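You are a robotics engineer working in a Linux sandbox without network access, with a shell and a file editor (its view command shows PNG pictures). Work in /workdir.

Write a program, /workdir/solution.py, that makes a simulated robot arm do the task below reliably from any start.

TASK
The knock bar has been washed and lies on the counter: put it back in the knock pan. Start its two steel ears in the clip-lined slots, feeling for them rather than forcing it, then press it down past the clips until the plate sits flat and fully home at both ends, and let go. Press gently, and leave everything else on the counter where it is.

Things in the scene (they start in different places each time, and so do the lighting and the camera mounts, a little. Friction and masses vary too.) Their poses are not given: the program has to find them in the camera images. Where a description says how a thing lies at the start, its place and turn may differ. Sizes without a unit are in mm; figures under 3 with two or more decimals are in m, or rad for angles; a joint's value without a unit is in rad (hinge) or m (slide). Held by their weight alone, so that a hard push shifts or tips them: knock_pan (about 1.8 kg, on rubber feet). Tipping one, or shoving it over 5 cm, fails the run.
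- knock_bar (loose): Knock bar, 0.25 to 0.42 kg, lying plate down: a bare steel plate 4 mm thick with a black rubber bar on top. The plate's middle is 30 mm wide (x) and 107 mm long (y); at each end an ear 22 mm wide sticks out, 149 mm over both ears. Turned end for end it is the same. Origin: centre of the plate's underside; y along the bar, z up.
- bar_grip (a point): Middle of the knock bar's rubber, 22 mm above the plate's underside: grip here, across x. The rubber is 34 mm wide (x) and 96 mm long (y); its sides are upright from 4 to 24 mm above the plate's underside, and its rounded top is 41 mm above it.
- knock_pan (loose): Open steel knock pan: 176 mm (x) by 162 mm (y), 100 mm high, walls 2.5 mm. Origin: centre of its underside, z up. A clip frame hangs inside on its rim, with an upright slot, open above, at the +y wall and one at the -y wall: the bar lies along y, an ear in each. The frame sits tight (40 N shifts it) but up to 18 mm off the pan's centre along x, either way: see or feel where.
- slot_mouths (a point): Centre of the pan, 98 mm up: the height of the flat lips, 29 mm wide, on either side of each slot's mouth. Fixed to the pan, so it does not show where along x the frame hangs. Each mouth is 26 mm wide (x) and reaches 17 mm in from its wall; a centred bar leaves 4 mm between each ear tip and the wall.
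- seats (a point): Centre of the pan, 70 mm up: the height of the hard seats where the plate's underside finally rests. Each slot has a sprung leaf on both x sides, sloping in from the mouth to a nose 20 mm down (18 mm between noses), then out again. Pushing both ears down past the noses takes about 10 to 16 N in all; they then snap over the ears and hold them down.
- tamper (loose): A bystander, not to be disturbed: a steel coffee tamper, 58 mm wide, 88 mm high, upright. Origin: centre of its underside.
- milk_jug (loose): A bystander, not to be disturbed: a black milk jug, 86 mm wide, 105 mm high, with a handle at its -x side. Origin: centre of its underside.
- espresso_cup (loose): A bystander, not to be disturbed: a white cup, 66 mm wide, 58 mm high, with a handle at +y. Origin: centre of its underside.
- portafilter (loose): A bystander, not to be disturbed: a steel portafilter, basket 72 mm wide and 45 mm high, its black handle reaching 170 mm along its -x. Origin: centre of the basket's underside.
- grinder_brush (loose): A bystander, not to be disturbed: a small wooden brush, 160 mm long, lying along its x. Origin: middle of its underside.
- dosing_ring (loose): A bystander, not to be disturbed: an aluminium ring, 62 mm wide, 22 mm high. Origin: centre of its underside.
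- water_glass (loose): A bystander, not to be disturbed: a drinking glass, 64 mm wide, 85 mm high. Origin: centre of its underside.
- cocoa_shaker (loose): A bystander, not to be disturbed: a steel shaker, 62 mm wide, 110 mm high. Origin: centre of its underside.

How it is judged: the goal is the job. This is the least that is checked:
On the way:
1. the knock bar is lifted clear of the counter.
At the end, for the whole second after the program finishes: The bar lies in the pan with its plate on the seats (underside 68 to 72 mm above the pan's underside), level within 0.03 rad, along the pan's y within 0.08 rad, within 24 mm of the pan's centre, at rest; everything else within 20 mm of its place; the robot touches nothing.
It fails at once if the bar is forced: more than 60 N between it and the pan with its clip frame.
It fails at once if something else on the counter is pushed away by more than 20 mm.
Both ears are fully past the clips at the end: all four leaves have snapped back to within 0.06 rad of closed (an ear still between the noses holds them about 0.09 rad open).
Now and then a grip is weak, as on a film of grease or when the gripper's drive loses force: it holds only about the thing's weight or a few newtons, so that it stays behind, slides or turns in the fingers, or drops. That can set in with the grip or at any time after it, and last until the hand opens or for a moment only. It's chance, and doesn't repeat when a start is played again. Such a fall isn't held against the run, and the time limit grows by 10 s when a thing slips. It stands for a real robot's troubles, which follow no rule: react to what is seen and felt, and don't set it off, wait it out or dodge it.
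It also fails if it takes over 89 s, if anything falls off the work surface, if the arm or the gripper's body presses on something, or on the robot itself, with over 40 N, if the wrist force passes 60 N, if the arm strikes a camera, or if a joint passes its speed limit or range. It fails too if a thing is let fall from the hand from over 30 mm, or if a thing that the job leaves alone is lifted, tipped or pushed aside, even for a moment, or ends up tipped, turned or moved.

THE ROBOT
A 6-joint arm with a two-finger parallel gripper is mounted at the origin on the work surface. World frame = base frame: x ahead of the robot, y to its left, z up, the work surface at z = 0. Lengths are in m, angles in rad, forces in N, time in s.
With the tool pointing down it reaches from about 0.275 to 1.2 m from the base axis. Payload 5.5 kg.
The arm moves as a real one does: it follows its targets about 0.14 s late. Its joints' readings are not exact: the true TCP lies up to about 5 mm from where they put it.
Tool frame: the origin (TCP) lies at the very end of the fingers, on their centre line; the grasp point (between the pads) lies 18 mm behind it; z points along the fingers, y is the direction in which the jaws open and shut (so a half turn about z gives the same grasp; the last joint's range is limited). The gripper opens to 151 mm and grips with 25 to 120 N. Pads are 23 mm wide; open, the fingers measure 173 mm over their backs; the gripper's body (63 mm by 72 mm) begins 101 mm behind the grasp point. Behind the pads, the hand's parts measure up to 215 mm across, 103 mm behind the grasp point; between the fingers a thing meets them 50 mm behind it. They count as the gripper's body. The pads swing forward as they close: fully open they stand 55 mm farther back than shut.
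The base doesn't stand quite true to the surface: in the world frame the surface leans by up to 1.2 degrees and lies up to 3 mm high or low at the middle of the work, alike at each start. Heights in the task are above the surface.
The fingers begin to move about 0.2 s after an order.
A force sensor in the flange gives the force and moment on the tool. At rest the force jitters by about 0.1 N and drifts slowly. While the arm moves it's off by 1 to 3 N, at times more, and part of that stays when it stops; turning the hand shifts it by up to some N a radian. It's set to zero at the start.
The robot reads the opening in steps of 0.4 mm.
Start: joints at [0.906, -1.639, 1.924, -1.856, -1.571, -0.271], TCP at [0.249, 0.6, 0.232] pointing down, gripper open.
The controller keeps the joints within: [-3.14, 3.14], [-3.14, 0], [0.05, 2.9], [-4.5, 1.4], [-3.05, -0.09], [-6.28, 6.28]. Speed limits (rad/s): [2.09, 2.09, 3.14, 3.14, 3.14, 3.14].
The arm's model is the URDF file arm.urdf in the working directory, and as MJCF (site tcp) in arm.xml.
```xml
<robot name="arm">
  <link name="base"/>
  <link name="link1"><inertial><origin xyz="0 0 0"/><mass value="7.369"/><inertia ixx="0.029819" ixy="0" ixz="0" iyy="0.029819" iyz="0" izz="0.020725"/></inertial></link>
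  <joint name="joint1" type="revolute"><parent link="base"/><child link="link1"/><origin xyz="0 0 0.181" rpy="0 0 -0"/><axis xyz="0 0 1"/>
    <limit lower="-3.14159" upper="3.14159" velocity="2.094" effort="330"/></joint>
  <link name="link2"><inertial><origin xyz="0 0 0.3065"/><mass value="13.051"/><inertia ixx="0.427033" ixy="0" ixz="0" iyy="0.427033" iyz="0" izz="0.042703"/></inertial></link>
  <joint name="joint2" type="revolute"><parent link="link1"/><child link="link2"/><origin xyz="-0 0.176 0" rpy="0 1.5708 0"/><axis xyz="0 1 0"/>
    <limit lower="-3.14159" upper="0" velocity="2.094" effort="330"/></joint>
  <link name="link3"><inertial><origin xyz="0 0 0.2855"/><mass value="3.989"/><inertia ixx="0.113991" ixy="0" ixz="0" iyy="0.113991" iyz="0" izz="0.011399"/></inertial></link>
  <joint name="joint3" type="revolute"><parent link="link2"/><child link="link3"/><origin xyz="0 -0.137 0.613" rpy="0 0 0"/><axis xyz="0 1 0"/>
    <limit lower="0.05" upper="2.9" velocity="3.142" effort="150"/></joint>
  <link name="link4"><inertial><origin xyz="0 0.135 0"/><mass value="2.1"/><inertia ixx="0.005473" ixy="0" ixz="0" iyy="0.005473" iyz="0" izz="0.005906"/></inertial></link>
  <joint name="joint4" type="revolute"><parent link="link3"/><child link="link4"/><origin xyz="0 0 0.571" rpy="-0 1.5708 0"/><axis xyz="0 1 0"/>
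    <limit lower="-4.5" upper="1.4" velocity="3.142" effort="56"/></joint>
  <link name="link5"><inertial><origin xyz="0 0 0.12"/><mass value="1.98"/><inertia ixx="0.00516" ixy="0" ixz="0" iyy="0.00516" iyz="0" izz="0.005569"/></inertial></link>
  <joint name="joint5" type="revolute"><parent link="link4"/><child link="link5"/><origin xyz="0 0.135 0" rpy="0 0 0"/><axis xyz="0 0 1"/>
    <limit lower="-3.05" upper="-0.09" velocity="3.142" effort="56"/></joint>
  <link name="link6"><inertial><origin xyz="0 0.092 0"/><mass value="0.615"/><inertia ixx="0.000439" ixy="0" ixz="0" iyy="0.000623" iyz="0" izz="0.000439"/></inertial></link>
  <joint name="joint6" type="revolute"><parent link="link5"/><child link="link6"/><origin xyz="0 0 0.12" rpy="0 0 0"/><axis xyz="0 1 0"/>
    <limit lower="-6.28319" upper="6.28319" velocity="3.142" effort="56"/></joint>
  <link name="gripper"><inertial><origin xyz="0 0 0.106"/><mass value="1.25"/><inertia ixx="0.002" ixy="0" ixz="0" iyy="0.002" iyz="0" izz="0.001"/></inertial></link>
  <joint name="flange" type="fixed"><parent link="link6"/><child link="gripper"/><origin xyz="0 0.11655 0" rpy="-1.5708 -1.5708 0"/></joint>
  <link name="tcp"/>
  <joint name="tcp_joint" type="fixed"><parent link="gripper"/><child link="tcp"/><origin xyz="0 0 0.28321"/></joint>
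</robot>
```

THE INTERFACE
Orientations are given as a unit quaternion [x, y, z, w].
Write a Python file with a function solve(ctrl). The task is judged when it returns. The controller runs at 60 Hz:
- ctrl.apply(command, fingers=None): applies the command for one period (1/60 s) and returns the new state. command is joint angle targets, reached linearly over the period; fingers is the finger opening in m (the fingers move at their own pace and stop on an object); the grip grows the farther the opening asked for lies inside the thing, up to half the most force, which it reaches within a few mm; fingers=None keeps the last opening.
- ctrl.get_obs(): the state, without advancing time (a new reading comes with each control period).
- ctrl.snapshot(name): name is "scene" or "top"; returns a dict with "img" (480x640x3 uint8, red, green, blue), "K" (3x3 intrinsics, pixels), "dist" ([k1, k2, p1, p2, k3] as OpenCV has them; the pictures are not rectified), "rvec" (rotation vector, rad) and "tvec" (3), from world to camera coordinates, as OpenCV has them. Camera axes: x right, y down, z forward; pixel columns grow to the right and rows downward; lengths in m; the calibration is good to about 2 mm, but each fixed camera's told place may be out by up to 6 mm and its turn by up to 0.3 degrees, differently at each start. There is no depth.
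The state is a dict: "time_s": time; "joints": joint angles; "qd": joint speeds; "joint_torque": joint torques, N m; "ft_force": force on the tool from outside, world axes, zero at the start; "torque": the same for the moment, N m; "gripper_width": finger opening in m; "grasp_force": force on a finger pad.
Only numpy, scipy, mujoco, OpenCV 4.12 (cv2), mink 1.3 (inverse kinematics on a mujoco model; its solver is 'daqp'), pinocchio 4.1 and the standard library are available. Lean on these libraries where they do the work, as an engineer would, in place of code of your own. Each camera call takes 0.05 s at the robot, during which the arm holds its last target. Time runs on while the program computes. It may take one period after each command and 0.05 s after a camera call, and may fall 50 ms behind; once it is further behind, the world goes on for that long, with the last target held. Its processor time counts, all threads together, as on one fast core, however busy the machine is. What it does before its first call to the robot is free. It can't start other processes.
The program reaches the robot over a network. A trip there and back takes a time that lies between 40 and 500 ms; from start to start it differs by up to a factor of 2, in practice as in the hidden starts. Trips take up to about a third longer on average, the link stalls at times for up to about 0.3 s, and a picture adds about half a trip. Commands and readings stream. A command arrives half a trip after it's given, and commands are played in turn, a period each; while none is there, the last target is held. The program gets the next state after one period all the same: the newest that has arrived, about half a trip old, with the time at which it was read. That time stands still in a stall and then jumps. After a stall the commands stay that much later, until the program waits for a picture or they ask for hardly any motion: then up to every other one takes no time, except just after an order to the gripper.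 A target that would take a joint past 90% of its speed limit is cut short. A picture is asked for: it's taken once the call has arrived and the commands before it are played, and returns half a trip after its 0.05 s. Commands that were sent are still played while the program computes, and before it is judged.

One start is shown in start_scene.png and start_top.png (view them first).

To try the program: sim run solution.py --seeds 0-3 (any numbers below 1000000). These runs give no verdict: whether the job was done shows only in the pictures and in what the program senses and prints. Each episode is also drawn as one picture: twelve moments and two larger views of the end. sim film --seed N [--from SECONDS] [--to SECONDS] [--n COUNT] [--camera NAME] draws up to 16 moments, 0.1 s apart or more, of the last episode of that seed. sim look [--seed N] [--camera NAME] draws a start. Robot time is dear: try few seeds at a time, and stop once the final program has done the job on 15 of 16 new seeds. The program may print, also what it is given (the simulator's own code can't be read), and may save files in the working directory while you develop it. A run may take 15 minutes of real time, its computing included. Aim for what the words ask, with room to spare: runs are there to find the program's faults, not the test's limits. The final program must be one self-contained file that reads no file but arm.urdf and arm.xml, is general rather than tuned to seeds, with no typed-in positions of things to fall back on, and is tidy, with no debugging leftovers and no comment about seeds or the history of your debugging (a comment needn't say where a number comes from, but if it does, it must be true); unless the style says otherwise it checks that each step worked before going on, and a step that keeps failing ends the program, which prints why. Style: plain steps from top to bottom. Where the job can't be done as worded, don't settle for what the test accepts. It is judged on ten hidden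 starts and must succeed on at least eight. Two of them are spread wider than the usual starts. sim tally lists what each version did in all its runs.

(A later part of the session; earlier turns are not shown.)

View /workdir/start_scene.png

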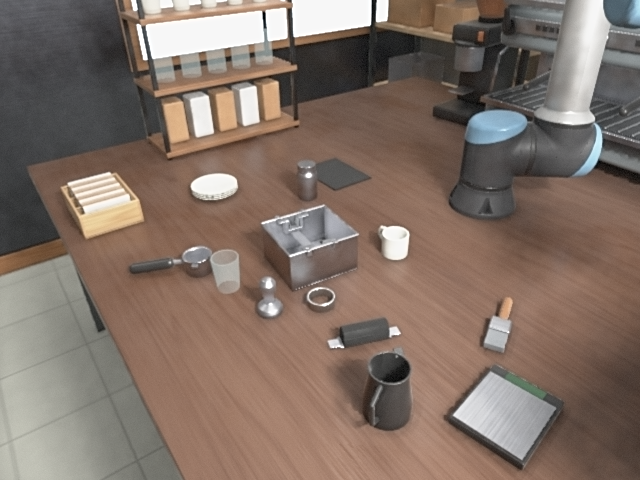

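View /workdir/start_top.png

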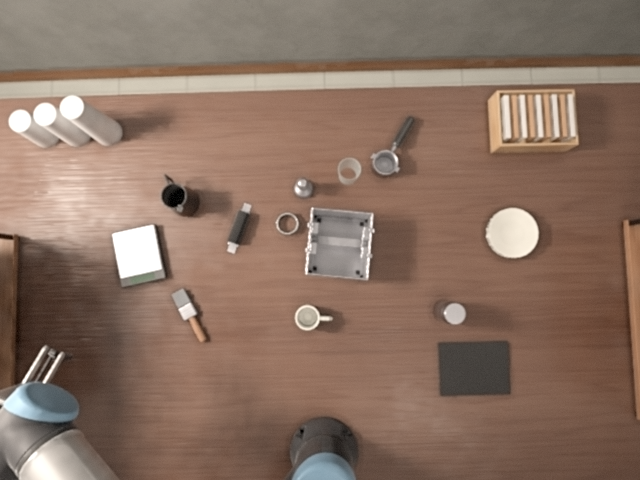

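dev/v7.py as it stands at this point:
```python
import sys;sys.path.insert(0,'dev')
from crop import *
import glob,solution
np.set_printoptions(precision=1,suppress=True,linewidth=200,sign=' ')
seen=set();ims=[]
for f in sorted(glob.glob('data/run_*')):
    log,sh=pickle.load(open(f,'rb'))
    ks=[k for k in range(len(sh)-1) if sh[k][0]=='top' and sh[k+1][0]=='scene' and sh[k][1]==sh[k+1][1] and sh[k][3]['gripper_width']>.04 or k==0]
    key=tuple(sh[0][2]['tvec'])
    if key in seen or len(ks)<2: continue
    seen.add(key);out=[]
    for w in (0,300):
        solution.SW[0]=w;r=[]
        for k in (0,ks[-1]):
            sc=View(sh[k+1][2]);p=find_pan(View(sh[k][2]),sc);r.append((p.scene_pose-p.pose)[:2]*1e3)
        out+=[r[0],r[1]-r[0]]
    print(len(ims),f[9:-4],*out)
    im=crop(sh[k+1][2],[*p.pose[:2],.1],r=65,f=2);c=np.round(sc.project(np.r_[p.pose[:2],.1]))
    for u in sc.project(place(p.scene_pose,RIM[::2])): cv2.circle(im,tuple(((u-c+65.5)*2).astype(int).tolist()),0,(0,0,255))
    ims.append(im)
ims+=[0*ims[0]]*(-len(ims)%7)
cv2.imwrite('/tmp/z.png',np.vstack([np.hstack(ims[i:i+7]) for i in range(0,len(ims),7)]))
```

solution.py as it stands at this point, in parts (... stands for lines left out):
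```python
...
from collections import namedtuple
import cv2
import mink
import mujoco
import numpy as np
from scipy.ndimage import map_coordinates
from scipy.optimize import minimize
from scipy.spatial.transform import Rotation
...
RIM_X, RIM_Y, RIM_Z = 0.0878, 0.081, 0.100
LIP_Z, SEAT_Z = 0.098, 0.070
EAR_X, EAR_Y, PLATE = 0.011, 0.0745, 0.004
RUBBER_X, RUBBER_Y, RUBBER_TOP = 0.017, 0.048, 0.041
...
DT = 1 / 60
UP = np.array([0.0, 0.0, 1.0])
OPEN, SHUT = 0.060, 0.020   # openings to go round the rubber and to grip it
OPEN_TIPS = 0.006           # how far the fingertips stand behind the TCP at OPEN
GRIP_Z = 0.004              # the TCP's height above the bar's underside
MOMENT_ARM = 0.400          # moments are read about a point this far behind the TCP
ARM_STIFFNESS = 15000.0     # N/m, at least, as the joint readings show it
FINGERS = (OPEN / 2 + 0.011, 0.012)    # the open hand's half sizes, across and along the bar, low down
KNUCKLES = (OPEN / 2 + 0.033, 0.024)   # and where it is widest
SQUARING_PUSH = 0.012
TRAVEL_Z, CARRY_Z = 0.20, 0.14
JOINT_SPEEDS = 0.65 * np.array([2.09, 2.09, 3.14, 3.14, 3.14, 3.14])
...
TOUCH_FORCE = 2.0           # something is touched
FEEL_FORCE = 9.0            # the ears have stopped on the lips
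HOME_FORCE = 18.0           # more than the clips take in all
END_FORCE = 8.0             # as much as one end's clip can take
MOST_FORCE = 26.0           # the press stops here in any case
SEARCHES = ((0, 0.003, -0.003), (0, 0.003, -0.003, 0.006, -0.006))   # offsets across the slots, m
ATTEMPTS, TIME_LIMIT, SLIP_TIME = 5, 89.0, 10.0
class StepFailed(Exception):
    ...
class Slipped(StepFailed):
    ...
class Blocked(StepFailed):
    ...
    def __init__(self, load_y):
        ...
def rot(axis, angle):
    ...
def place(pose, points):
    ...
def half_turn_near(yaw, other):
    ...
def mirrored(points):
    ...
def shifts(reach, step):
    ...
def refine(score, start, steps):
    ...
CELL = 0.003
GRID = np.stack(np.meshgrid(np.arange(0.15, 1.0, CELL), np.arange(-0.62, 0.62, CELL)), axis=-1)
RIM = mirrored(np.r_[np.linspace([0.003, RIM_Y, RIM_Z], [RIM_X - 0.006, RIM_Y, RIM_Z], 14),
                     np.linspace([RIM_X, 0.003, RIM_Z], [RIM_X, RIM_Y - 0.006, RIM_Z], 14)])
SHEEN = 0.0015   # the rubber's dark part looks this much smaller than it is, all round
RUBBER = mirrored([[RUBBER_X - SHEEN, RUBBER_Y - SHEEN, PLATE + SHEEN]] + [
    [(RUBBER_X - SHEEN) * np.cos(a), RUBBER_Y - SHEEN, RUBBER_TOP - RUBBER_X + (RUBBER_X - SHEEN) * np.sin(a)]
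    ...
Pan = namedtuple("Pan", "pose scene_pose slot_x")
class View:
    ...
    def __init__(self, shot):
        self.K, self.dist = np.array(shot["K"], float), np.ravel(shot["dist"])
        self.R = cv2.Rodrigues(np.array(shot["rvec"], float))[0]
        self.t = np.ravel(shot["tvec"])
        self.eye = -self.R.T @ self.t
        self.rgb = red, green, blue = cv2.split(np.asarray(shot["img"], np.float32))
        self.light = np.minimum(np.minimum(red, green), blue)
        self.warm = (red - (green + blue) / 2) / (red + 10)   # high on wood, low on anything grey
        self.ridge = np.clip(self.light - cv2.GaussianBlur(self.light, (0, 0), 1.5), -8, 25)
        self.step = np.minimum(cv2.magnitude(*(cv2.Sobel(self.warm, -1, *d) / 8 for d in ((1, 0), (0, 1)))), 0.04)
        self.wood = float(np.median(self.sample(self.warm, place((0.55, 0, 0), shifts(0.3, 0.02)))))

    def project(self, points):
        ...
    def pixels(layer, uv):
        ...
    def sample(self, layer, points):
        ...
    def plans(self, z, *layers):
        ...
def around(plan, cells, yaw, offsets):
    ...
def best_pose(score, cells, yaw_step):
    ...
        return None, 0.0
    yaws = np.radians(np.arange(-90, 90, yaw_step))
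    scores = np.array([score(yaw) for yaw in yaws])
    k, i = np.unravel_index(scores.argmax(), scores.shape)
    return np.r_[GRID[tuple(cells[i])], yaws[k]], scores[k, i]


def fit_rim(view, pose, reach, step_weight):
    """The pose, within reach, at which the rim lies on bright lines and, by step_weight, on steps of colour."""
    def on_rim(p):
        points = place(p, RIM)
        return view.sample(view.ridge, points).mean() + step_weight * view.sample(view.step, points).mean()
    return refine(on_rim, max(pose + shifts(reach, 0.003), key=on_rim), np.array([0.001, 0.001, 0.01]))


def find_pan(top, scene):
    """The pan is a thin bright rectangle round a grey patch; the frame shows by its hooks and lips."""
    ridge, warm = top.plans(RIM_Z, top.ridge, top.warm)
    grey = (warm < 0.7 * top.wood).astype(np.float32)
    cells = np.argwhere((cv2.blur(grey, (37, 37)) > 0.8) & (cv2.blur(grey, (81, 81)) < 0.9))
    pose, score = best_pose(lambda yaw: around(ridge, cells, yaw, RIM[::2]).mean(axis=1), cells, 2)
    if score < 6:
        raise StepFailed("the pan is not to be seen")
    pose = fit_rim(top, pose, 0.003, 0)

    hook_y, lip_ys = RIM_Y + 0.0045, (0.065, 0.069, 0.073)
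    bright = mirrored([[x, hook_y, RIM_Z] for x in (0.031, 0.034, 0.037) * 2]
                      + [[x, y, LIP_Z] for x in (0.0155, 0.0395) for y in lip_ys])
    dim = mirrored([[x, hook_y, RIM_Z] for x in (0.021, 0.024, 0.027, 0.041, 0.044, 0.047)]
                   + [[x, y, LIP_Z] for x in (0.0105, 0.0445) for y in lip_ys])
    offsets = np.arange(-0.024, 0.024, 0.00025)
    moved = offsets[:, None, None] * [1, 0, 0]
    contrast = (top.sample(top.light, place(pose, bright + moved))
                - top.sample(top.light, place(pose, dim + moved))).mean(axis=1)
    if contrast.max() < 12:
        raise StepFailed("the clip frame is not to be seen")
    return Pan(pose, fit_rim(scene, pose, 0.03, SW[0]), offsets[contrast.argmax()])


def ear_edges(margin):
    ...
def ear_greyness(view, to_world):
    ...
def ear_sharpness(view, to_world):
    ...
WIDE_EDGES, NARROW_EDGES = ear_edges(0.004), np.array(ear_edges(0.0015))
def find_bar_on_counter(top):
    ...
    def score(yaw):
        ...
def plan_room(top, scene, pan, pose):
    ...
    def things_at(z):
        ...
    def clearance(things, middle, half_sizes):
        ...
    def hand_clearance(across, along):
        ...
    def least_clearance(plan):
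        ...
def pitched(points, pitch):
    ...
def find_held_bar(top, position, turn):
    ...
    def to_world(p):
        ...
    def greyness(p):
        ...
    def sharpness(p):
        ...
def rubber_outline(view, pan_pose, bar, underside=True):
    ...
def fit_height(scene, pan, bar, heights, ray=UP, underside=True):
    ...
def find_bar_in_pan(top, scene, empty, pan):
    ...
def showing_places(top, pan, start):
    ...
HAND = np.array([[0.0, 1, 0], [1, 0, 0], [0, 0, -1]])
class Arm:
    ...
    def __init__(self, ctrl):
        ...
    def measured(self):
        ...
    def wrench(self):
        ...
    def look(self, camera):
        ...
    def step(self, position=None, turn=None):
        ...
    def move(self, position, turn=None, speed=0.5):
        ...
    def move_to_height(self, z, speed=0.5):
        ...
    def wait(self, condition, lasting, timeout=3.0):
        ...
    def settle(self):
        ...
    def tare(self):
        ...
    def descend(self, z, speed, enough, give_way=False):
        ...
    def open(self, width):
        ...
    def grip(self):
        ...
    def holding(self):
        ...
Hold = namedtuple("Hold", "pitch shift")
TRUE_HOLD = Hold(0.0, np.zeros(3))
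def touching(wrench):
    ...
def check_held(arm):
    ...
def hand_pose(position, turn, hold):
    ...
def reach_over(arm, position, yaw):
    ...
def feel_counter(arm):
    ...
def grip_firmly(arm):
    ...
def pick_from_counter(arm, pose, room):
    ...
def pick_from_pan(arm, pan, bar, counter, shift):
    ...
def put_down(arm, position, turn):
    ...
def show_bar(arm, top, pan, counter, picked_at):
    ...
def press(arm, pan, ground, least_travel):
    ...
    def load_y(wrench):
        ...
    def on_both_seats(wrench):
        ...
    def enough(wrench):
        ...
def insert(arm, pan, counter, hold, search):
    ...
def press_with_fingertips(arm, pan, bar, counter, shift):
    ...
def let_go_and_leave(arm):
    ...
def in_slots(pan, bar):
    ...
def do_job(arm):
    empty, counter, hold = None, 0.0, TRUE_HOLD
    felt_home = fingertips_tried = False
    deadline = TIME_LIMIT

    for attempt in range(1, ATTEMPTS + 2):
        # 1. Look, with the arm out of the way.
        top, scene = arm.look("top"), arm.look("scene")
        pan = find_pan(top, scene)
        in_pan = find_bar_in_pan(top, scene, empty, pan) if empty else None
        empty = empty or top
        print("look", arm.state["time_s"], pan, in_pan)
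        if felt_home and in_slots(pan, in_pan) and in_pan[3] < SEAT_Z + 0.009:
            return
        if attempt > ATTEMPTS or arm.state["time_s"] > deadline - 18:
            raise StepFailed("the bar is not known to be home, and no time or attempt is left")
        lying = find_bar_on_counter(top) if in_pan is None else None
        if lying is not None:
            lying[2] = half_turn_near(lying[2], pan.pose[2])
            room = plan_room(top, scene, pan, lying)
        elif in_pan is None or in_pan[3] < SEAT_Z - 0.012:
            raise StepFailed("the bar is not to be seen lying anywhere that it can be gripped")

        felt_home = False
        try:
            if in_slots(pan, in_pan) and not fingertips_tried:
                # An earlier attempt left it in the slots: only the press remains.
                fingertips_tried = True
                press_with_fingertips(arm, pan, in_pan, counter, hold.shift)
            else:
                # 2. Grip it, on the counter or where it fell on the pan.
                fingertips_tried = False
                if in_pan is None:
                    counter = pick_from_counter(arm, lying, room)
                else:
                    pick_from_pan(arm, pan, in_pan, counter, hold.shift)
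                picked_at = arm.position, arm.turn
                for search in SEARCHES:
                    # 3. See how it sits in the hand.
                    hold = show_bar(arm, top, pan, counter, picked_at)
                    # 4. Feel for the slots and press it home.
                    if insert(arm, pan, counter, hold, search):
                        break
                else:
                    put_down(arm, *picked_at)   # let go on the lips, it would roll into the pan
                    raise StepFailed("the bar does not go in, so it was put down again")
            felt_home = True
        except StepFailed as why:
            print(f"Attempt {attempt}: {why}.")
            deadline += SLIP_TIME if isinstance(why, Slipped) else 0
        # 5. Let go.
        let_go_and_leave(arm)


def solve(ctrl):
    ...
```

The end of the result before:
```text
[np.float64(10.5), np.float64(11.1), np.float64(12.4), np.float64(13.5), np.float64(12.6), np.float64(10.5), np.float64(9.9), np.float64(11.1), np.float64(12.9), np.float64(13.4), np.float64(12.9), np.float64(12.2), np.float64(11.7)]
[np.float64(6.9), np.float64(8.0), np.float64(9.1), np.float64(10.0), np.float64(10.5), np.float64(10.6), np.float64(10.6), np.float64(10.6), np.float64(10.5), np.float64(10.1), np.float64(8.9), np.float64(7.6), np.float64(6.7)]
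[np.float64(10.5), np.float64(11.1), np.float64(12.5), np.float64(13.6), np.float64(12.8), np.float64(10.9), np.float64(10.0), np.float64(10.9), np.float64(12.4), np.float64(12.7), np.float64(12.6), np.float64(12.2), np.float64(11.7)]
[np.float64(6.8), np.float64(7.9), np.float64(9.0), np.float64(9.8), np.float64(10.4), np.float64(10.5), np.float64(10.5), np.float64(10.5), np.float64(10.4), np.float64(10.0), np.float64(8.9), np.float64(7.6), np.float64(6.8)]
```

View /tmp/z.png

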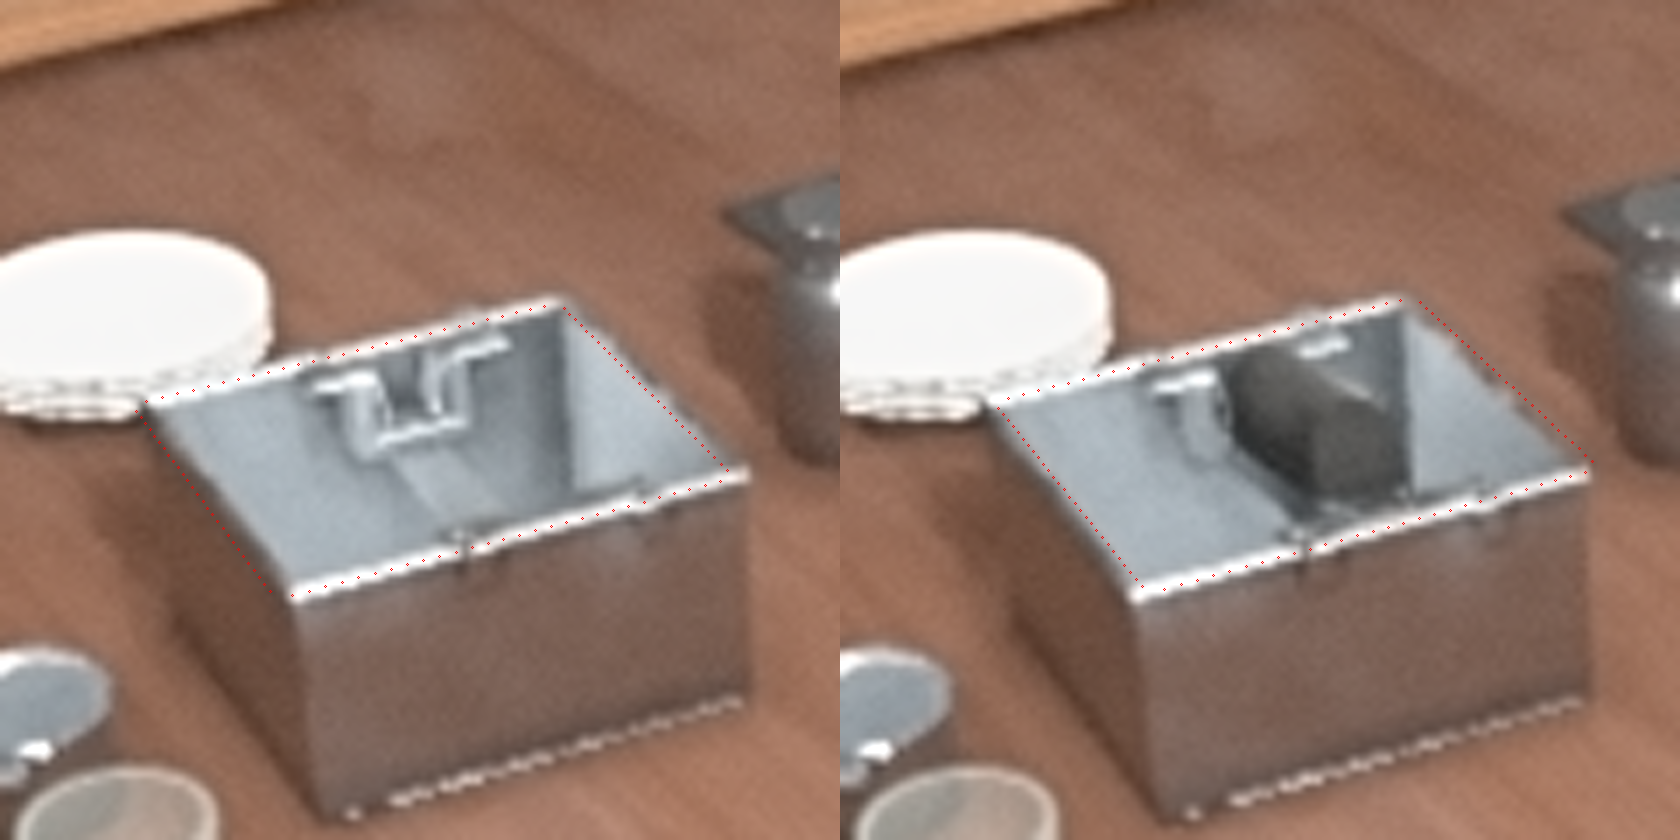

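```bash
cd /workdir; python3 - <<'E'
s=open('solution.py').read()
s=s.replace("self.step = np.minimum(cv2.magnitude(*(cv2.Sobel(self.warm, -1, *d) / 8 for d in ((1, 0), (0, 1)))), 0.04)","self.step = cv2.magnitude(cv2.Sobel(self.warm, -1, 1, 0), cv2.Sobel(self.warm, -1, 0, 1)) / 8")
open('solution.py','w').write(s)
t=open('dev/v7.py').read().replace("(0,300)","(0,300,600)");open('dev/v7.py','w').write(t)
E
python3 dev/v7.py
```

```text
0 215764138 [ 2.4  8. ] [ 0.3 -0.4] [ 2.9  8. ] [ 0.2 -0.2] [ 3.1  8. ] [ 0.2 -0.4]
1 215772304 [15.  -0.3] [ 0.  -0.1] [14.8 -0.5] [-0. -0.] [14.2 -1. ] [-0.  -0.1]
2 215780161 [-2.3 18.8] [ 0.2 -0.1] [-2.  18.7] [ 0. -0.] [-2.1 18.4] [ 0.1 -0.1]
3 215807057 [ 2.5 -1.9] [-1.6  1.1] [ 2.5 -2. ] [-1.3  0.4] [ 2.3 -2.5] [-1.   0.3]
4 216431713 [-1.2  8.7] [ 0.2 -0.1] [-1.2  8.7] [ 0.2 -0.3] [-1.3  8.5] [ 0.1 -0.3]
5 216432794 [ 6.6  3.9] [ 0.1 -0.2] [ 6.7  2.4] [-0.  -0.1] [ 6.5  1.4] [ 0.1 -0. ]
6 216436766 [ 2.7 -2.3] [-0.2  0.2] [ 2.6 -2.3] [-0.2  0.2] [ 2.5 -2.1] [-0.1  0. ]
7 216575201 [ 5.7 -0.4] [-0.2 -0.1] [ 5.4 -0.9] [-0.  -0.4] [ 5.1 -1.9] [-0.1 -0.3]
8 216586015 [ 0.9  7.2] [ 0.2  0.4] [ 0.9  6.8] [-0.   0.1] [ 0.7  6.2] [-0.1  0.1]
9 216630058 [ 3.8  2.9] [-0.2  0.6] [ 3.9  2.6] [-0.1  0.5] [ 4.   2.3] [-0.2  0.6]
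10 216648250 [-7.8  4.8] [-0.1 -0.1] [-7.8  4.8] [ 0.  -0.1] [-7.7  4.7] [-0.1  0. ]
11 216676621 [ 2.5  2.7] [-0. -0.] [ 2.2  2.5] [-0.1 -0. ] [ 2.1  2.4] [-0.1 -0.1]
12 216686084 [-6.5  0.9] [ 0.1  0.1] [-6.4  0.9] [ 0.1  0. ] [-6.1  0.9] [ 0.  0.]
13 216761574 [ 9.5  4.8] [-0.1  0.3] [ 9.4  4.8] [-0.1  0.3] [ 9.2  4.9] [-0.2  0.2]
14 216785613 [ 1.5  8.3] [-0.2 -0. ] [ 0.7  7.8] [-0.2 -0.1] [ 0.1  7.2] [-0.2 -0.1]
15 217946617 [ 2.   4.5] [-0. -0.] [ 1.9  4.4] [-0.1  0. ] [ 1.7  4.6] [ 0.1 -0.6]
16 218458319 [  1.3 -11.4] [-0. -0.] [  1.3 -11.4] [-0. -0.] [  1.2 -11.5] [-0.1 -0. ]
17 218924887 [-2.7  9.9] [ 0.  -0.1] [-2.6  8.9] [ 0.1 -0.1] [-2.6  7.7] [ 0.1 -0.1]
18 219017746 [-6.6 -5.6] [ 0.   0.6] [-6.8 -6.2] [-0.1  0.3] [-7.1 -7.4] [-0.2  0.2]
19 219018317 [-2.6 11.7] [-0.3 -0.5] [-3.1 10.2] [-0.2  0.3] [-3.6  9.3] [-0.1  0.1]
20 219077239 [ 2.4  4.5] [ 0.7  0. ] [ 1.9  4.4] [-0.  0.] [ 1.6  4.4] [-0.1 -0.1]
21 219139445 [ 14.3  12.1] [-0.1 -0.1] [ 14.2  11.7] [ 0.  -0.1] [ 14.4  11.4] [-0.2  0. ]
22 219169450 [ 7.8 -1.2] [ 0.6  0. ] [ 7.9 -1.3] [ 0.5 -0.1] [ 7.8 -3. ] [ 0.7 -0.3]
23 219621799 [ 5.9  1.4] [-0.   0.2] [ 4.9 -2. ] [ 0.1 -0.3] [ 4.7 -3.7] [ 0.   0.2]
24 219638349 [  3.9  12.5] [ 0.1  0.3] [ 3.4  9.9] [ 0.2  0. ] [ 3.2  9.2] [ 0.3  0.2]
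25 219645577 [ 3.5  8.8] [ 0.3 -0. ] [ 3.7  8.6] [ 0.2 -0.1] [ 3.6  8.4] [ 0.2 -0.1]
26 220299845 [ 3.1  4.2] [-0.3  0.1] [ 3.3  4.5] [-0.2  0.1] [ 3.5  4.8] [-0.1  0.3]
27 220522600 [-8.7 -4.3] [-0.  -0.1] [-8.8 -4.1] [-0.1 -0.1] [-8.9 -3.9] [-0.1 -0.1]
28 220748139 [ -4.8 -11.2] [-0.2  0.4] [ -4.9 -12.3] [-0.2 -0.3] [ -5.2 -13.4] [-0.1 -0. ]
29 220973467 [ 3.3  0.9] [-0.3  0. ] [ 3.6  1.2] [ 0.  -0.2] [ 3.8  1.4] [ 0.2 -0. ]
30 220989076 [-1.7  2.5] [-0.2  0.2] [-1.8  1.9] [-0.1  0.8] [-2.3  0.5] [-0.3 -0.3]
31 221343792 [ 0.4 -6.3] [ 0.2  0.2] [ 0.3 -6.4] [ 0.3  0.1] [ 0.2 -6.7] [ 0.3  0.2]
32 222011144 [  4.8  12.3] [-11.3   1.2] [  2.2  12.3] [-1.8  0.5] [  0.1  12.9] [-0.2  0.3]
```

```bash
cd /workdir; cp solution.py dev/with_prints.py; python3 - <<'E'
import re
s=open('solution.py').read()
def rep(a,b):
    global s
    assert s.count(a)==1,(s.count(a),a)
    s=s.replace(a,b)
rep("SW=[0]\n","")
rep("fit_rim(scene, pose, 0.03, SW[0])","fit_rim(scene, pose, 0.03, step_weight=400)")
rep("fit_rim(top, pose, 0.003, 0)","fit_rim(top, pose, 0.003)")
rep("def fit_rim(view, pose, reach, step_weight):","def fit_rim(view, pose, reach, step_weight=0):")
s=re.sub(r'\n *print\("(pitch|in pan|counter|seat|hover|look)".*','',s)
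rep("if felt_home and in_slots(pan, in_pan) and in_pan[3] < SEAT_Z + 0.009:","if felt_home and in_pan is not None and SEAT_Z - 0.012 < in_pan[3] < SEAT_Z + 0.009:")
open('solution.py','w').write(s)
E
cat solution.py; awk 'length>120' solution.py
```

```text
"""Put the knock bar back into the clips of the knock pan.

Look, pick the bar up, show it to the cameras beside the pan (which cancels the
errors of cameras, arm and grip), feel for the slots, press it home, let go, look again.
"""
from collections import namedtuple

import cv2
import mink
import mujoco
import numpy as np
from scipy.ndimage import map_coordinates
from scipy.optimize import minimize
from scipy.spatial.transform import Rotation

# Sizes of the things, m. A bar's position is that of the middle of its underside.
RIM_X, RIM_Y, RIM_Z = 0.0878, 0.081, 0.100
LIP_Z, SEAT_Z = 0.098, 0.070
EAR_X, EAR_Y, PLATE = 0.011, 0.0745, 0.004
RUBBER_X, RUBBER_Y, RUBBER_TOP = 0.017, 0.048, 0.041

# The hand.
DT = 1 / 60
UP = np.array([0.0, 0.0, 1.0])
OPEN, SHUT = 0.060, 0.020   # openings to go round the rubber and to grip it
OPEN_TIPS = 0.006           # how far the fingertips stand behind the TCP at OPEN
GRIP_Z = 0.004              # the TCP's height above the bar's underside
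MOMENT_ARM = 0.400          # moments are read about a point this far behind the TCP
ARM_STIFFNESS = 15000.0     # N/m, at least, as the joint readings show it
FINGERS = (OPEN / 2 + 0.011, 0.012)    # the open hand's half sizes, across and along the bar, low down
KNUCKLES = (OPEN / 2 + 0.033, 0.024)   # and where it is widest
SQUARING_PUSH = 0.012
TRAVEL_Z, CARRY_Z = 0.20, 0.14
JOINT_SPEEDS = 0.65 * np.array([2.09, 2.09, 3.14, 3.14, 3.14, 3.14])

# Forces, N.
TOUCH_FORCE = 2.0           # something is touched
FEEL_FORCE = 9.0            # the ears have stopped on the lips
HOME_FORCE = 18.0           # more than the clips take in all
END_FORCE = 8.0             # as much as one end's clip can take
MOST_FORCE = 26.0           # the press stops here in any case

SEARCHES = ((0, 0.003, -0.003), (0, 0.003, -0.003, 0.006, -0.006))   # offsets across the slots, m
ATTEMPTS, TIME_LIMIT, SLIP_TIME = 5, 89.0, 10.0


class StepFailed(Exception):
    """A step did not work; the text says why."""


class Slipped(StepFailed):
    """The grip gave way."""


class Blocked(StepFailed):
    """The ears stopped at the mouths; load_y is where along the bar the load bore."""

    def __init__(self, load_y):
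        super().__init__("the ears stop at the mouths of the slots")
        self.load_y = load_y


# ---------------------------------------------------------------- geometry

def rot(axis, angle):
    return Rotation.from_euler(axis, angle).as_matrix()


def place(pose, points):
    """Points of a thing that lies at pose = (x, y, yaw), in the world."""
    c, s = np.cos(pose[2]), np.sin(pose[2])
    return np.asarray(points) @ [[c, s, 0], [-s, c, 0], [0, 0, 1]] + [pose[0], pose[1], 0]


def half_turn_near(yaw, other):
    """The yaw, give or take half turns, that lies nearest to the other."""
    return other + (yaw - other + np.pi / 2) % np.pi - np.pi / 2


def mirrored(points):
    """Points of one quadrant, repeated in all four."""
    points = np.asarray(points)
    return np.concatenate([points * [sx, sy, 1][:points.shape[1]] for sx in (1, -1) for sy in (1, -1)])


def shifts(reach, step):
    """Poses (x, y, 0) on a square grid."""
    span = np.arange(-reach, reach + step / 2, step)
    return np.array([[x, y, 0] for x in span for y in span])


def refine(score, start, steps):
    """The nearest maximum of score; steps gives each parameter's scale."""
    n = len(start)
    fit = minimize(lambda p: -score(start + p * steps), np.zeros(n), method="Nelder-Mead",
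                   options=dict(initial_simplex=np.vstack([np.zeros(n), np.eye(n)]),
                                xatol=0.05, fatol=np.inf))
    return start + fit.x * steps


# ------------------------------------------------------------------ vision

CELL = 0.003
GRID = np.stack(np.meshgrid(np.arange(0.15, 1.0, CELL), np.arange(-0.62, 0.62, CELL)), axis=-1)
RIM = mirrored(np.r_[np.linspace([0.003, RIM_Y, RIM_Z], [RIM_X - 0.006, RIM_Y, RIM_Z], 14),
                     np.linspace([RIM_X, 0.003, RIM_Z], [RIM_X, RIM_Y - 0.006, RIM_Z], 14)])
SHEEN = 0.0015   # the rubber's dark part looks this much smaller than it is, all round
RUBBER = mirrored([[RUBBER_X - SHEEN, RUBBER_Y - SHEEN, PLATE + SHEEN]] + [
    [(RUBBER_X - SHEEN) * np.cos(a), RUBBER_Y - SHEEN, RUBBER_TOP - RUBBER_X + (RUBBER_X - SHEEN) * np.sin(a)]
    for a in np.linspace(0, np.pi / 2, 6)])

# pose: in the top camera's world; scene_pose: in the scene camera's; slot_x: the frame's offset.
Pan = namedtuple("Pan", "pose scene_pose slot_x")


class View:
    """One picture, split into the layers that tell steel, rubber and wood apart."""

    def __init__(self, shot):
        self.K, self.dist = np.array(shot["K"], float), np.ravel(shot["dist"])
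        self.R = cv2.Rodrigues(np.array(shot["rvec"], float))[0]
        self.t = np.ravel(shot["tvec"])
        self.eye = -self.R.T @ self.t
        self.rgb = red, green, blue = cv2.split(np.asarray(shot["img"], np.float32))
        self.light = np.minimum(np.minimum(red, green), blue)
        self.warm = (red - (green + blue) / 2) / (red + 10)   # high on wood, low on anything grey
        self.ridge = np.clip(self.light - cv2.GaussianBlur(self.light, (0, 0), 1.5), -8, 25)
        self.step = cv2.magnitude(cv2.Sobel(self.warm, -1, 1, 0), cv2.Sobel(self.warm, -1, 0, 1)) / 8
        self.wood = float(np.median(self.sample(self.warm, place((0.55, 0, 0), shifts(0.3, 0.02)))))

    def project(self, points):
        cam = points @ self.R.T + self.t
        x, y = cam[..., 0] / cam[..., 2], cam[..., 1] / cam[..., 2]
        k1, k2, p1, p2, k3 = self.dist
        r2 = x * x + y * y
        radial = 1 + r2 * (k1 + r2 * (k2 + r2 * k3))
        u = x * radial + 2 * p1 * x * y + p2 * (r2 + 2 * x * x)
        v = y * radial + 2 * p2 * x * y + p1 * (r2 + 2 * y * y)
        return np.stack([u, v], axis=-1) * np.diag(self.K)[:2] + self.K[:2, 2]

    @staticmethod
    def pixels(layer, uv):
        return map_coordinates(layer, [uv[..., 1], uv[..., 0]], output=float, order=1, mode="nearest")

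    def sample(self, layer, points):
        return self.pixels(layer, self.project(points))

    def plans(self, z, *layers):
        """The layers as seen from straight above, on GRID at height z."""
        uv = self.project(np.dstack([GRID, np.full(GRID.shape[:2], z)])).astype(np.float32)
        return [cv2.remap(layer, uv, None, cv2.INTER_LINEAR) for layer in layers]


def around(plan, cells, yaw, offsets):
    """For each grid cell, the plan's values at the offsets, turned by yaw."""
    step = np.rint(np.asarray(offsets)[:, :2] @ rot("z", yaw)[:2, :2].T / CELL).astype(int)
    index = (cells[:, 0] * plan.shape[1] + cells[:, 1])[:, None] + step[:, 1] * plan.shape[1] + step[:, 0]
    return plan.take(index, mode="clip")


def best_pose(score, cells, yaw_step):
    """The (x, y, yaw) that scores highest among the cells, and its score."""
    if len(cells) == 0:
        return None, 0.0
    yaws = np.radians(np.arange(-90, 90, yaw_step))
    scores = np.array([score(yaw) for yaw in yaws])
    k, i = np.unravel_index(scores.argmax(), scores.shape)
    return np.r_[GRID[tuple(cells[i])], yaws[k]], scores[k, i]


def fit_rim(view, pose, reach, step_weight=0):
    """The pose, within reach, at which the rim lies on bright lines and, by step_weight, on steps of colour."""
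    def on_rim(p):
        points = place(p, RIM)
        return view.sample(view.ridge, points).mean() + step_weight * view.sample(view.step, points).mean()
    return refine(on_rim, max(pose + shifts(reach, 0.003), key=on_rim), np.array([0.001, 0.001, 0.01]))


def find_pan(top, scene):
    """The pan is a thin bright rectangle round a grey patch; the frame shows by its hooks and lips."""
    ridge, warm = top.plans(RIM_Z, top.ridge, top.warm)
    grey = (warm < 0.7 * top.wood).astype(np.float32)
    cells = np.argwhere((cv2.blur(grey, (37, 37)) > 0.8) & (cv2.blur(grey, (81, 81)) < 0.9))
    pose, score = best_pose(lambda yaw: around(ridge, cells, yaw, RIM[::2]).mean(axis=1), cells, 2)
    if score < 6:
        raise StepFailed("the pan is not to be seen")
    pose = fit_rim(top, pose, 0.003)

    hook_y, lip_ys = RIM_Y + 0.0045, (0.065, 0.069, 0.073)
    bright = mirrored([[x, hook_y, RIM_Z] for x in (0.031, 0.034, 0.037) * 2]
                      + [[x, y, LIP_Z] for x in (0.0155, 0.0395) for y in lip_ys])
    dim = mirrored([[x, hook_y, RIM_Z] for x in (0.021, 0.024, 0.027, 0.041, 0.044, 0.047)]
                   + [[x, y, LIP_Z] for x in (0.0105, 0.0445) for y in lip_ys])
    offsets = np.arange(-0.024, 0.024, 0.00025)
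    moved = offsets[:, None, None] * [1, 0, 0]
    contrast = (top.sample(top.light, place(pose, bright + moved))
                - top.sample(top.light, place(pose, dim + moved))).mean(axis=1)
    if contrast.max() < 12:
        raise StepFailed("the clip frame is not to be seen")
    return Pan(pose, fit_rim(scene, pose, 0.03, step_weight=400), offsets[contrast.argmax()])


def ear_edges(margin):
    """Points just inside and just outside the sides and tips of the ears, one row an edge."""
    side = np.linspace([EAR_X, 0.060, PLATE / 2], [EAR_X, EAR_Y - 0.003, PLATE / 2], 5)
    tip = np.linspace([0.0, EAR_Y, PLATE / 2], [EAR_X - 0.003, EAR_Y, PLATE / 2], 5)
    return [mirrored(np.r_[side + [m, 0, 0], tip + [0, m, 0]]).reshape(8, 5, 3) for m in (-margin, margin)]


def ear_greyness(view, to_world):
    """How much greyer than its surroundings the less clear of the two ears is; 1 is steel on wood."""
    inside, outside = (np.minimum(view.sample(view.warm, to_world(p)), view.wood) for p in WIDE_EDGES)
    return (outside - inside).reshape(2, 2, -1).mean(axis=(0, 2)).min() / view.wood


def ear_sharpness(view, to_world):
    """How strong a step of colour lies along the ears' edges."""
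    uv = view.project(to_world(NARROW_EDGES))
    inside, outside = np.stack([view.pixels(layer, uv).mean(axis=-1) for layer in view.rgb], axis=-1)
    return np.sqrt(np.linalg.norm(outside - inside, axis=-1)).mean()


WIDE_EDGES, NARROW_EDGES = ear_edges(0.004), np.array(ear_edges(0.0015))


def find_bar_on_counter(top):
    """The bar is a dark grey strip between two bright ears, with wood round it. None if there is none."""
    warm, light = (cv2.blur(plan, (3, 3)) for plan in top.plans(0.02, top.warm, top.light))
    light = np.log(light + 10)
    cells = np.argwhere((warm < 0.75 * top.wood) & (light < np.median(light) + 0.35))
    cells = cells[cells.sum(axis=1) % 2 == 0]
    rubber = [[0, y] for y in np.linspace(-0.034, 0.034, 5)]
    ears = [[0, -0.063], [0, 0.063]]
    beside = mirrored([[0.028, 0.015], [0.028, 0.04], [0.022, 0.065], [0.004, 0.087]])

    def score(yaw):
        bright = around(light, cells, yaw, ears).min(axis=1) - around(light, cells, yaw, rubber).max(axis=1)
        grey = around(warm, cells, yaw, beside).mean(axis=1) - around(warm, cells, yaw, rubber + ears).max(axis=1)
        return np.clip(bright, 0, 0.7) * np.clip(grey / top.wood, 0, 0.7)

    pose, found = best_pose(score, cells, 5)
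    if found < 0.12:
        return None
    pose = refine(lambda p: ear_greyness(top, lambda e: place(p, e)), pose, np.array([0.002, 0.002, 0.03]))
    return refine(lambda p: ear_sharpness(top, lambda e: place(p, e)), pose, np.array([0.001, 0.001, 0.01]))


def plan_room(top, scene, pan, pose):
    """None if the hand has room to grip the bar on the counter by its middle.

    Else (across, along, aside), in the bar's frame: where to grip it instead, and how far to move it clear.
    """
    box = mirrored([[RUBBER_X + 0.009, EAR_Y + 0.009, z] for z in (0, RUBBER_TOP)])
    in_top = (top.warm < 0.7 * top.wood).astype(np.uint8)
    cv2.fillConvexPoly(in_top, cv2.convexHull(np.rint(top.project(place(pose, box))).astype(np.int32)), 0)
    in_scene = cv2.dilate((cv2.blur(scene.warm, (3, 3)) < 0.75 * scene.wood).astype(np.uint8), np.ones((9, 9)))
    spots = shifts(0.12, 0.004)

    def things_at(z):
        points = place(pose, spots + z * UP)
        return spots[(top.sample(in_top, points) > 0.6)
                     & (scene.sample(in_scene, points + (pan.scene_pose - pan.pose) * [1, 1, 0]) > 0.5), :2]

    low, tall = things_at(0.02), np.concatenate([things_at(z) for z in (0.07, 0.09, 0.11)])

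    def clearance(things, middle, half_sizes):
        gaps = np.abs(things - middle) - half_sizes
        return (np.linalg.norm(np.maximum(gaps, 0), axis=1) + np.minimum(gaps.max(axis=1), 0)).min(initial=0.02)

    def hand_clearance(across, along):
        return min(clearance(tall, (across, along), KNUCKLES), clearance(low, (across, along), FINGERS))

    def least_clearance(plan):
        across, along, aside = plan
        last = aside + np.copysign(SQUARING_PUSH, aside)
        return min(hand_clearance(across, along), clearance(low, (last, 0), (RUBBER_X, EAR_Y)) + 0.005,
                   *(hand_clearance(*p) + 0.006 for p in ((aside, along), (aside, 0), (last, 0))))

    middle = hand_clearance(0, 0)
    if middle > 0.012:
        return None
    best = max(((across, along, aside) for across in (-0.004, 0, 0.004) for along in (-0.038, -0.02, 0.02, 0.038)
                for aside in (-0.025, -0.012, 0.012, 0.025)),
               key=lambda plan: least_clearance(plan) - np.abs(plan) @ [0.4, 0.05, 0.05])
    room = best if least_clearance(best) > middle + 0.003 else None
    grip = room[:2] if room else (0, 0)
    rim = ((place(pan.pose, RIM) - pose) @ rot("z", pose[2]))[:, :2]
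    if clearance(rim, grip, KNUCKLES) < 0 or clearance(low, grip, FINGERS) < -0.008:
        raise StepFailed("the bar lies too close to something for the hand to reach it")
    return room


def pitched(points, pitch):
    """Points of the bar after it has turned between the pads."""
    pivot = 0.015 * UP
    return (points - pivot) @ rot("x", pitch).T + pivot


def find_held_bar(top, position, turn):
    """The held bar's pitch in the fingers, and how far the top camera sees it from where the arm puts it.

    None if its ears are not to be seen.
    """
    def to_world(p):
        return lambda e: pitched(e, p[2]) @ turn.T + position + [p[0], p[1], 0]

    def greyness(p):
        return ear_greyness(top, to_world(p))

    def sharpness(p):
        return ear_sharpness(top, to_world(p))

    rough = max(shifts(0.024, 0.004), key=greyness)
    if greyness(rough) < 0.15:
        rough = max((s + [0, 0, pitch] for s in shifts(0.02, 0.005) for pitch in (-0.7, -0.45, -0.2, 0.2, 0.45, 0.7)),
                    key=greyness)
    rough = refine(greyness, rough, np.array([0.002, 0.002, 0.05]))
    if greyness(rough) < 0.15:
        return None
    fine = refine(sharpness, rough, np.array([0.0007, 0.0007, 0.03]))
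    # Either fit alone can be a tenth of a radian out, so a pitch counts only if both show it.
    turned = min(rough[2], fine[2]) > 0.15 or max(rough[2], fine[2]) < -0.15
    pitch = fine[2] if turned else 0.0
    start = max(np.r_[rough[:2], pitch] + shifts(0.006, 0.001), key=sharpness)
    shift = refine(lambda xy: sharpness(np.r_[xy, pitch]), start[:2], np.full(2, 0.0005))
< truncated lines 326-414 >
...f.target.update(np.array(self.state["joints"]))
        self.position, self.turn = self.home = self.measured()
        self.fingers = None
        self.zero, self.sag = np.zeros(6), np.zeros(3)

    def measured(self):
        self.actual.update(np.array(self.state["joints"]))
        pose = self.actual.get_transform_frame_to_world("tcp", "site")
        return np.array(pose.translation()), pose.rotation().as_matrix()

    def wrench(self):
        return np.r_[self.state["ft_force"], self.state["torque"]] - self.zero

    def look(self, camera):
        return View(self.ctrl.snapshot(camera))

    def step(self, position=None, turn=None):
        """One control period."""
        self.position = self.position if position is None else np.array(position)
        self.turn = self.turn if turn is None else turn
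        self.task.set_target(mink.SE3.from_rotation_and_translation(mink.SO3.from_matrix(self.turn), self.position))
        for _ in range(2):
            self.target.integrate_inplace(mink.solve_ik(self.target, [self.task], 1.0, "daqp", damping=1e-8), 1.0)
        self.state = self.ctrl.apply(self.target.q.copy(), self.fingers)

    def move(self, position, turn=None, speed=0.5):
        start, start_turn = self.position, self.turn
        swing = np.zeros(3) if turn is None else Rotation.from_matrix(turn @ start_turn.T).as_rotvec()
        distance, angle = np.linalg.norm(position - start), np.linalg.norm(swing)
        duration = max(1.5 * distance / speed, np.sqrt(5 * distance), 1.3 * angle, np.sqrt(1.5 * angle), 0.15)
        u, pace = 0.0, 1.0
        while u < 1:
            u = min(u + pace * DT / duration, 1)
            s, before = u * u * (3 - 2 * u), self.target.q.copy()
            self.step(start + s * (position - start), Rotation.from_rotvec(s * swing).as_matrix() @ start_turn)
            share = (np.abs(self.target.q - before) / DT / JOINT_SPEEDS).max()
            pace = np.clip(pace / (share + 1e-9), 0.2, 1)

    def move_to_height(self, z, speed=0.5):
        self.move(np.r_[self.position[:2], z], speed=speed)

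    def wait(self, condition, lasting, timeout=3.0):
        """Hold still until the readings have met the condition for some time; False if they never do."""
        since = None
        for _ in range(int(timeout / DT)):
            self.step()
            if not condition():
                since = None
            elif since is None:
                since = self.state["time_s"]
            elif self.state["time_s"] - since >= lasting:
                return True
        return False

    def settle(self):
        self.wait(lambda: np.abs(self.state["joints"] - self.target.q).max() < 0.002
                  and np.abs(self.state["qd"]).max() < 0.008, 0.1)

    def tare(self):
        """Come to rest, touching nothing, and take the readings there as zero."""
        self.settle()
        readings = []
        for _ in range(10):
            self.step()
            readings.append(self.wrench())
        self.zero = self.zero + np.mean(readings, axis=0)
        self.sag = self.measured()[0] - self.position

    def descend(self, z, speed, enough, give_way=False):
        """Go down to z. If enough(wrench) holds before that, stop and return (height, wrench) there.

        The target never runs far ahead of the readings, so that a stalled link can't build up force.
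        With give_way the hand yields to forces from the side.
        """
        recent = []
        for _ in range(int((4 * abs(self.position[2] - z) / speed + 3) / DT)):
            recent = recent[-2:] + [self.wrench()]
            wrench = np.mean(recent, axis=0)
            height = self.measured()[0][2] - self.sag[2]
            if enough(wrench) or np.linalg.norm(wrench[:2]) > 15:
                self.step(np.r_[self.position[:2], height])
                return height, wrench
            lead = height - self.position[2] - max(wrench[2], 0) / ARM_STIFFNESS
            if self.position[2] <= z:
                return None
            velocity = -speed * UP if lead < 0.4 * speed else np.zeros(3)
            side = np.linalg.norm(wrench[:2])
            if give_way and side > 1 and lead < 0.6 * speed:
                velocity[:2] = wrench[:2] / side * min(0.0002 * (side - 1), 0.001)
            self.step(self.position + velocity * DT)
        raise StepFailed("the arm does not follow its targets")

    def open(self, width):
        self.fingers = width
        if not self.wait(lambda: abs(self.state["gripper_width"] - width) < 0.002, 0.03):
            raise StepFailed("the fingers do not reach their opening")

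    def grip(self):
        self.fingers = SHUT
        return self.wait(lambda: self.holding() and self.state["grasp_force"] > 40, 0.15, timeout=2.0)

    def holding(self):
        return SHUT + 0.003 < self.state["gripper_width"] < 0.037


# --------------------------------------------------------------- the steps

# How far the held bar has turned between the pads, and how far the top camera sees it from where the arm puts it.
Hold = namedtuple("Hold", "pitch shift")
TRUE_HOLD = Hold(0.0, np.zeros(3))


def touching(wrench):
    return wrench[2] > TOUCH_FORCE


def check_held(arm):
    if not arm.holding():
        raise Slipped("the bar slipped out of the fingers")


def hand_pose(position, turn, hold):
    """Where the hand goes for the top camera to see the bar at this pose."""
    tcp = position - hold.shift + turn @ pitched(GRIP_Z * UP, -hold.pitch)
    return tcp, turn @ rot("x", -hold.pitch) @ HAND


def reach_over(arm, position, yaw):
    arm.fingers = OPEN
    arm.move(np.r_[position[:2], TRAVEL_Z], rot("z", yaw) @ HAND)
    arm.open(OPEN)


def feel_counter(arm):
    """Lower the fingers round the bar until their tips touch the counter; return its height."""
    arm.move_to_height(0.009 - OPEN_TIPS, speed=0.25)
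    arm.tare()
    contact = arm.descend(-0.015 - OPEN_TIPS, 0.0016, touching)
    if contact is None:
        raise StepFailed("the counter is not to be felt")
    return contact[0] + OPEN_TIPS


def grip_firmly(arm):
    arm.settle()
    if not arm.grip():
        arm.open(OPEN)
        if not arm.grip():
            raise StepFailed("the fingers get no firm grip on the bar")


def pick_from_counter(arm, pose, room):
    """Grip the bar at pose = (x, y, yaw), first moving it clear if room says so; return the counter's height."""
    across, along, aside = room or (0, 0, 0)
    reach_over(arm, place(pose, [across, along, 0]), pose[2])
    counter = feel_counter(arm)
    height = counter + GRIP_Z
    arm.move_to_height(height, speed=0.1)
    if room:
        grip_firmly(arm)
        arm.move_to_height(height + 0.002)
        arm.move(place(pose, [aside, along, height + 0.002]), speed=0.06)
        arm.settle()
        arm.open(0.048)
        arm.move(place(pose, [aside, 0, height]), speed=0.08)
        # A grip near the end skews the bar; a push with the flat of a pad squares it again.
        arm.move(place(pose, [aside + np.copysign(SQUARING_PUSH, aside), 0, height]), speed=0.03)
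    grip_firmly(arm)
    return counter


def pick_from_pan(arm, pan, bar, counter, shift):
    """Grip a bar that lies on the pan, and ease it out of any clip that holds it."""
    x, y, yaw, z = bar
    reach_over(arm, place(pan.pose, [x, y, 0]) - shift, pan.pose[2] + yaw)
    arm.move_to_height(counter + z + GRIP_Z, speed=0.1)
    grip_firmly(arm)
    arm.move_to_height(arm.position[2] + 0.02, speed=0.025)


def put_down(arm, position, turn):
    """Lower the held bar where it was picked up, until it touches."""
    arm.move_to_height(max(arm.position[2], CARRY_Z + 0.01), speed=0.2)
    arm.move(np.r_[position[:2], max(arm.position[2], position[2] + 0.04)], turn, speed=0.4)
    arm.move_to_height(position[2] + 0.04, speed=0.2)
    arm.tare()
    check_held(arm)
    if not arm.descend(position[2] + 0.018, 0.008, touching):
        arm.descend(position[2] - 0.025, 0.003, touching)


def show_bar(arm, top, pan, counter, picked_at):
    """Lift the bar and show it to the top camera near the pan; return its Hold."""
    arm.move_to_height(counter + CARRY_Z + GRIP_Z, speed=0.25)
    check_held(arm)
    for position, turn in showing_places(top, pan, arm.position):
        arm.move(*hand_pose(position + counter * UP, turn, TRUE_HOLD), speed=0.4)
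        arm.settle()
        check_held(arm)
        seen = find_held_bar(arm.look("top"), position, turn)
        if seen is not None:
            return Hold(*seen)
    put_down(arm, *picked_at)
    raise StepFailed("the held bar is not to be seen, so it was put down again")


def press(arm, pan, ground, least_travel):
    """Feel the bar into the slots and push it down until both ends bear on the seats.

    ground is the TCP's height that would put the bar's underside on the counter.
    A stop less than least_travel below the first touch is not the seats.
    """
    across = rot("z", pan.pose[2])[:, 0]
    lever = MOMENT_ARM * arm.turn[:, 2]

    def load_y(wrench):
        return (wrench[3:] - np.cross(lever, wrench[:3])) @ across / max(wrench[2], 1)

    def on_both_seats(wrench):
        lighter_end = wrench[2] * (1 - abs(load_y(wrench)) / (EAR_Y - 0.006)) / 2
        return wrench[2] > HOME_FORCE and lighter_end > END_FORCE

    def enough(wrench):
        if touching(wrench):
            touches.append(arm.position[2])
        if arm.position[2] > ground + LIP_Z - 0.007:
            return wrench[2] > FEEL_FORCE
        return on_both_seats(wrench) or wrench[2] > MOST_FORCE

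    touches = []
    contact = (arm.descend(ground + SEAT_Z + 0.009, 0.004, enough, give_way=True)
               or arm.descend(ground + SEAT_Z - 0.010, 0.0018, enough, give_way=True))
    if contact is None:
        raise Slipped("the bar gives way in the fingers instead of meeting the seats")
    height, wrench = contact
    if height > ground + SEAT_Z + 0.014 or not touches or touches[0] - touches[-1] < least_travel:
        raise Blocked(load_y(wrench))
    if not on_both_seats(wrench):
        raise StepFailed("the bar does not bear evenly on both seats")


def insert(arm, pan, counter, hold, search):
    """Carry the bar over the slots and press it home, trying the offsets of search in turn; False if none fits."""
    hover = RIM_Z + 0.028
    level = rot("z", pan.pose[2])
    position, turn = hand_pose(place(pan.pose, [pan.slot_x, 0, counter + hover]), level, hold)
    ground = position[2] - hover
    arm.move(position, turn, speed=0.3)
    arm.settle()
    check_held(arm)

    # The bar may have slid down in the fingers, or the pan may stand higher than where the bar lay.
    seen = fit_height(arm.look("scene"), pan, np.array([pan.slot_x, 0, 0, hover]),
                      np.arange(hover - 0.026, hover + 0.008, 0.001))[3]
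    ground += max(hover - seen - 0.003, 0)

    tries = [(x, 0) for x in search]
    while tries:
        x, y = tries.pop(0)
        arm.move_to_height(ground + LIP_Z + 0.009, speed=0.1)
        arm.move(np.r_[position[:2], arm.position[2]] + level @ [x, y, 0])
        arm.tare()
        check_held(arm)
        try:
            press(arm, pan, ground, least_travel=0.008)
            return True
        except Blocked as blocked:
            if (x, y) == (0, 0) and abs(blocked.load_y) > 0.045:   # one ear alone: it may be on the rim
                tries.insert(0, (0, -np.copysign(0.0035, blocked.load_y)))
    print("The ears do not find the slots.")
    return False


def press_with_fingertips(arm, pan, bar, counter, shift):
    """Press home, with the shut fingers on its rubber, a bar that already sits in the slots."""
    ground = counter + RUBBER_TOP
    arm.fingers = 0.0
    arm.move(place(pan.pose, [pan.slot_x, 0, TRAVEL_Z]) - shift, rot("z", pan.pose[2] - np.pi / 2) @ HAND)
    arm.open(0.0)
    arm.move_to_height(ground + bar[3] + 0.016, speed=0.15)
    arm.tare()
    press(arm, pan, ground, least_travel=0)


def let_go_and_leave(arm):
    if arm.fingers == SHUT:
        arm.open(0.052)
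    arm.move_to_height(TRAVEL_Z, speed=0.25)
    arm.move(*arm.home)
    arm.settle()


def in_slots(pan, bar):
    if bar is None:
        return False
    x, y, yaw, z = bar
    return abs(x - pan.slot_x) < 0.005 and abs(y) < 0.007 and abs(yaw) < 0.06 and SEAT_Z - 0.012 < z < LIP_Z - 0.003


def do_job(arm):
    empty, counter, hold = None, 0.0, TRUE_HOLD
    felt_home = fingertips_tried = False
    deadline = TIME_LIMIT

    for attempt in range(1, ATTEMPTS + 2):
        # 1. Look, with the arm out of the way.
        top, scene = arm.look("top"), arm.look("scene")
        pan = find_pan(top, scene)
        in_pan = find_bar_in_pan(top, scene, empty, pan) if empty else None
        empty = empty or top
        if felt_home and in_pan is not None and SEAT_Z - 0.012 < in_pan[3] < SEAT_Z + 0.009:
            return
        if attempt > ATTEMPTS or arm.state["time_s"] > deadline - 18:
            raise StepFailed("the bar is not known to be home, and no time or attempt is left")
        lying = find_bar_on_counter(top) if in_pan is None else None
        if lying is not None:
            lying[2] = half_turn_near(lying[2], pan.pose[2])
            room = plan_room(top, scene, pan, lying)
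        elif in_pan is None or in_pan[3] < SEAT_Z - 0.012:
            raise StepFailed("the bar is not to be seen lying anywhere that it can be gripped")

        felt_home = False
        try:
            if in_slots(pan, in_pan) and not fingertips_tried:
                # An earlier attempt left it in the slots: only the press remains.
                fingertips_tried = True
                press_with_fingertips(arm, pan, in_pan, counter, hold.shift)
            else:
                # 2. Grip it, on the counter or where it fell on the pan.
                fingertips_tried = False
                if in_pan is None:
                    counter = pick_from_counter(arm, lying, room)
                else:
                    pick_from_pan(arm, pan, in_pan, counter, hold.shift)
                picked_at = arm.position, arm.turn
                for search in SEARCHES:
                    # 3. See how it sits in the hand.
                    hold = show_bar(arm, top, pan, counter, picked_at)
                    # 4. Feel for the slots and press it home.
                    if insert(arm, pan, counter, hold, search):
                        break
                else:
                    put_down(arm, *picked_at)   # let go on the lips, it would roll into the pan
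                    raise StepFailed("the bar does not go in, so it was put down again")
            felt_home = True
        except StepFailed as why:
            print(f"Attempt {attempt}: {why}.")
            deadline += SLIP_TIME if isinstance(why, Slipped) else 0
        # 5. Let go.
        let_go_and_leave(arm)


def solve(ctrl):
    try:
        do_job(Arm(ctrl))
        print("Done: the bar was felt to meet both seats, and is seen there.")
    except StepFailed as why:
        print(f"Stopped: {why}.")
```

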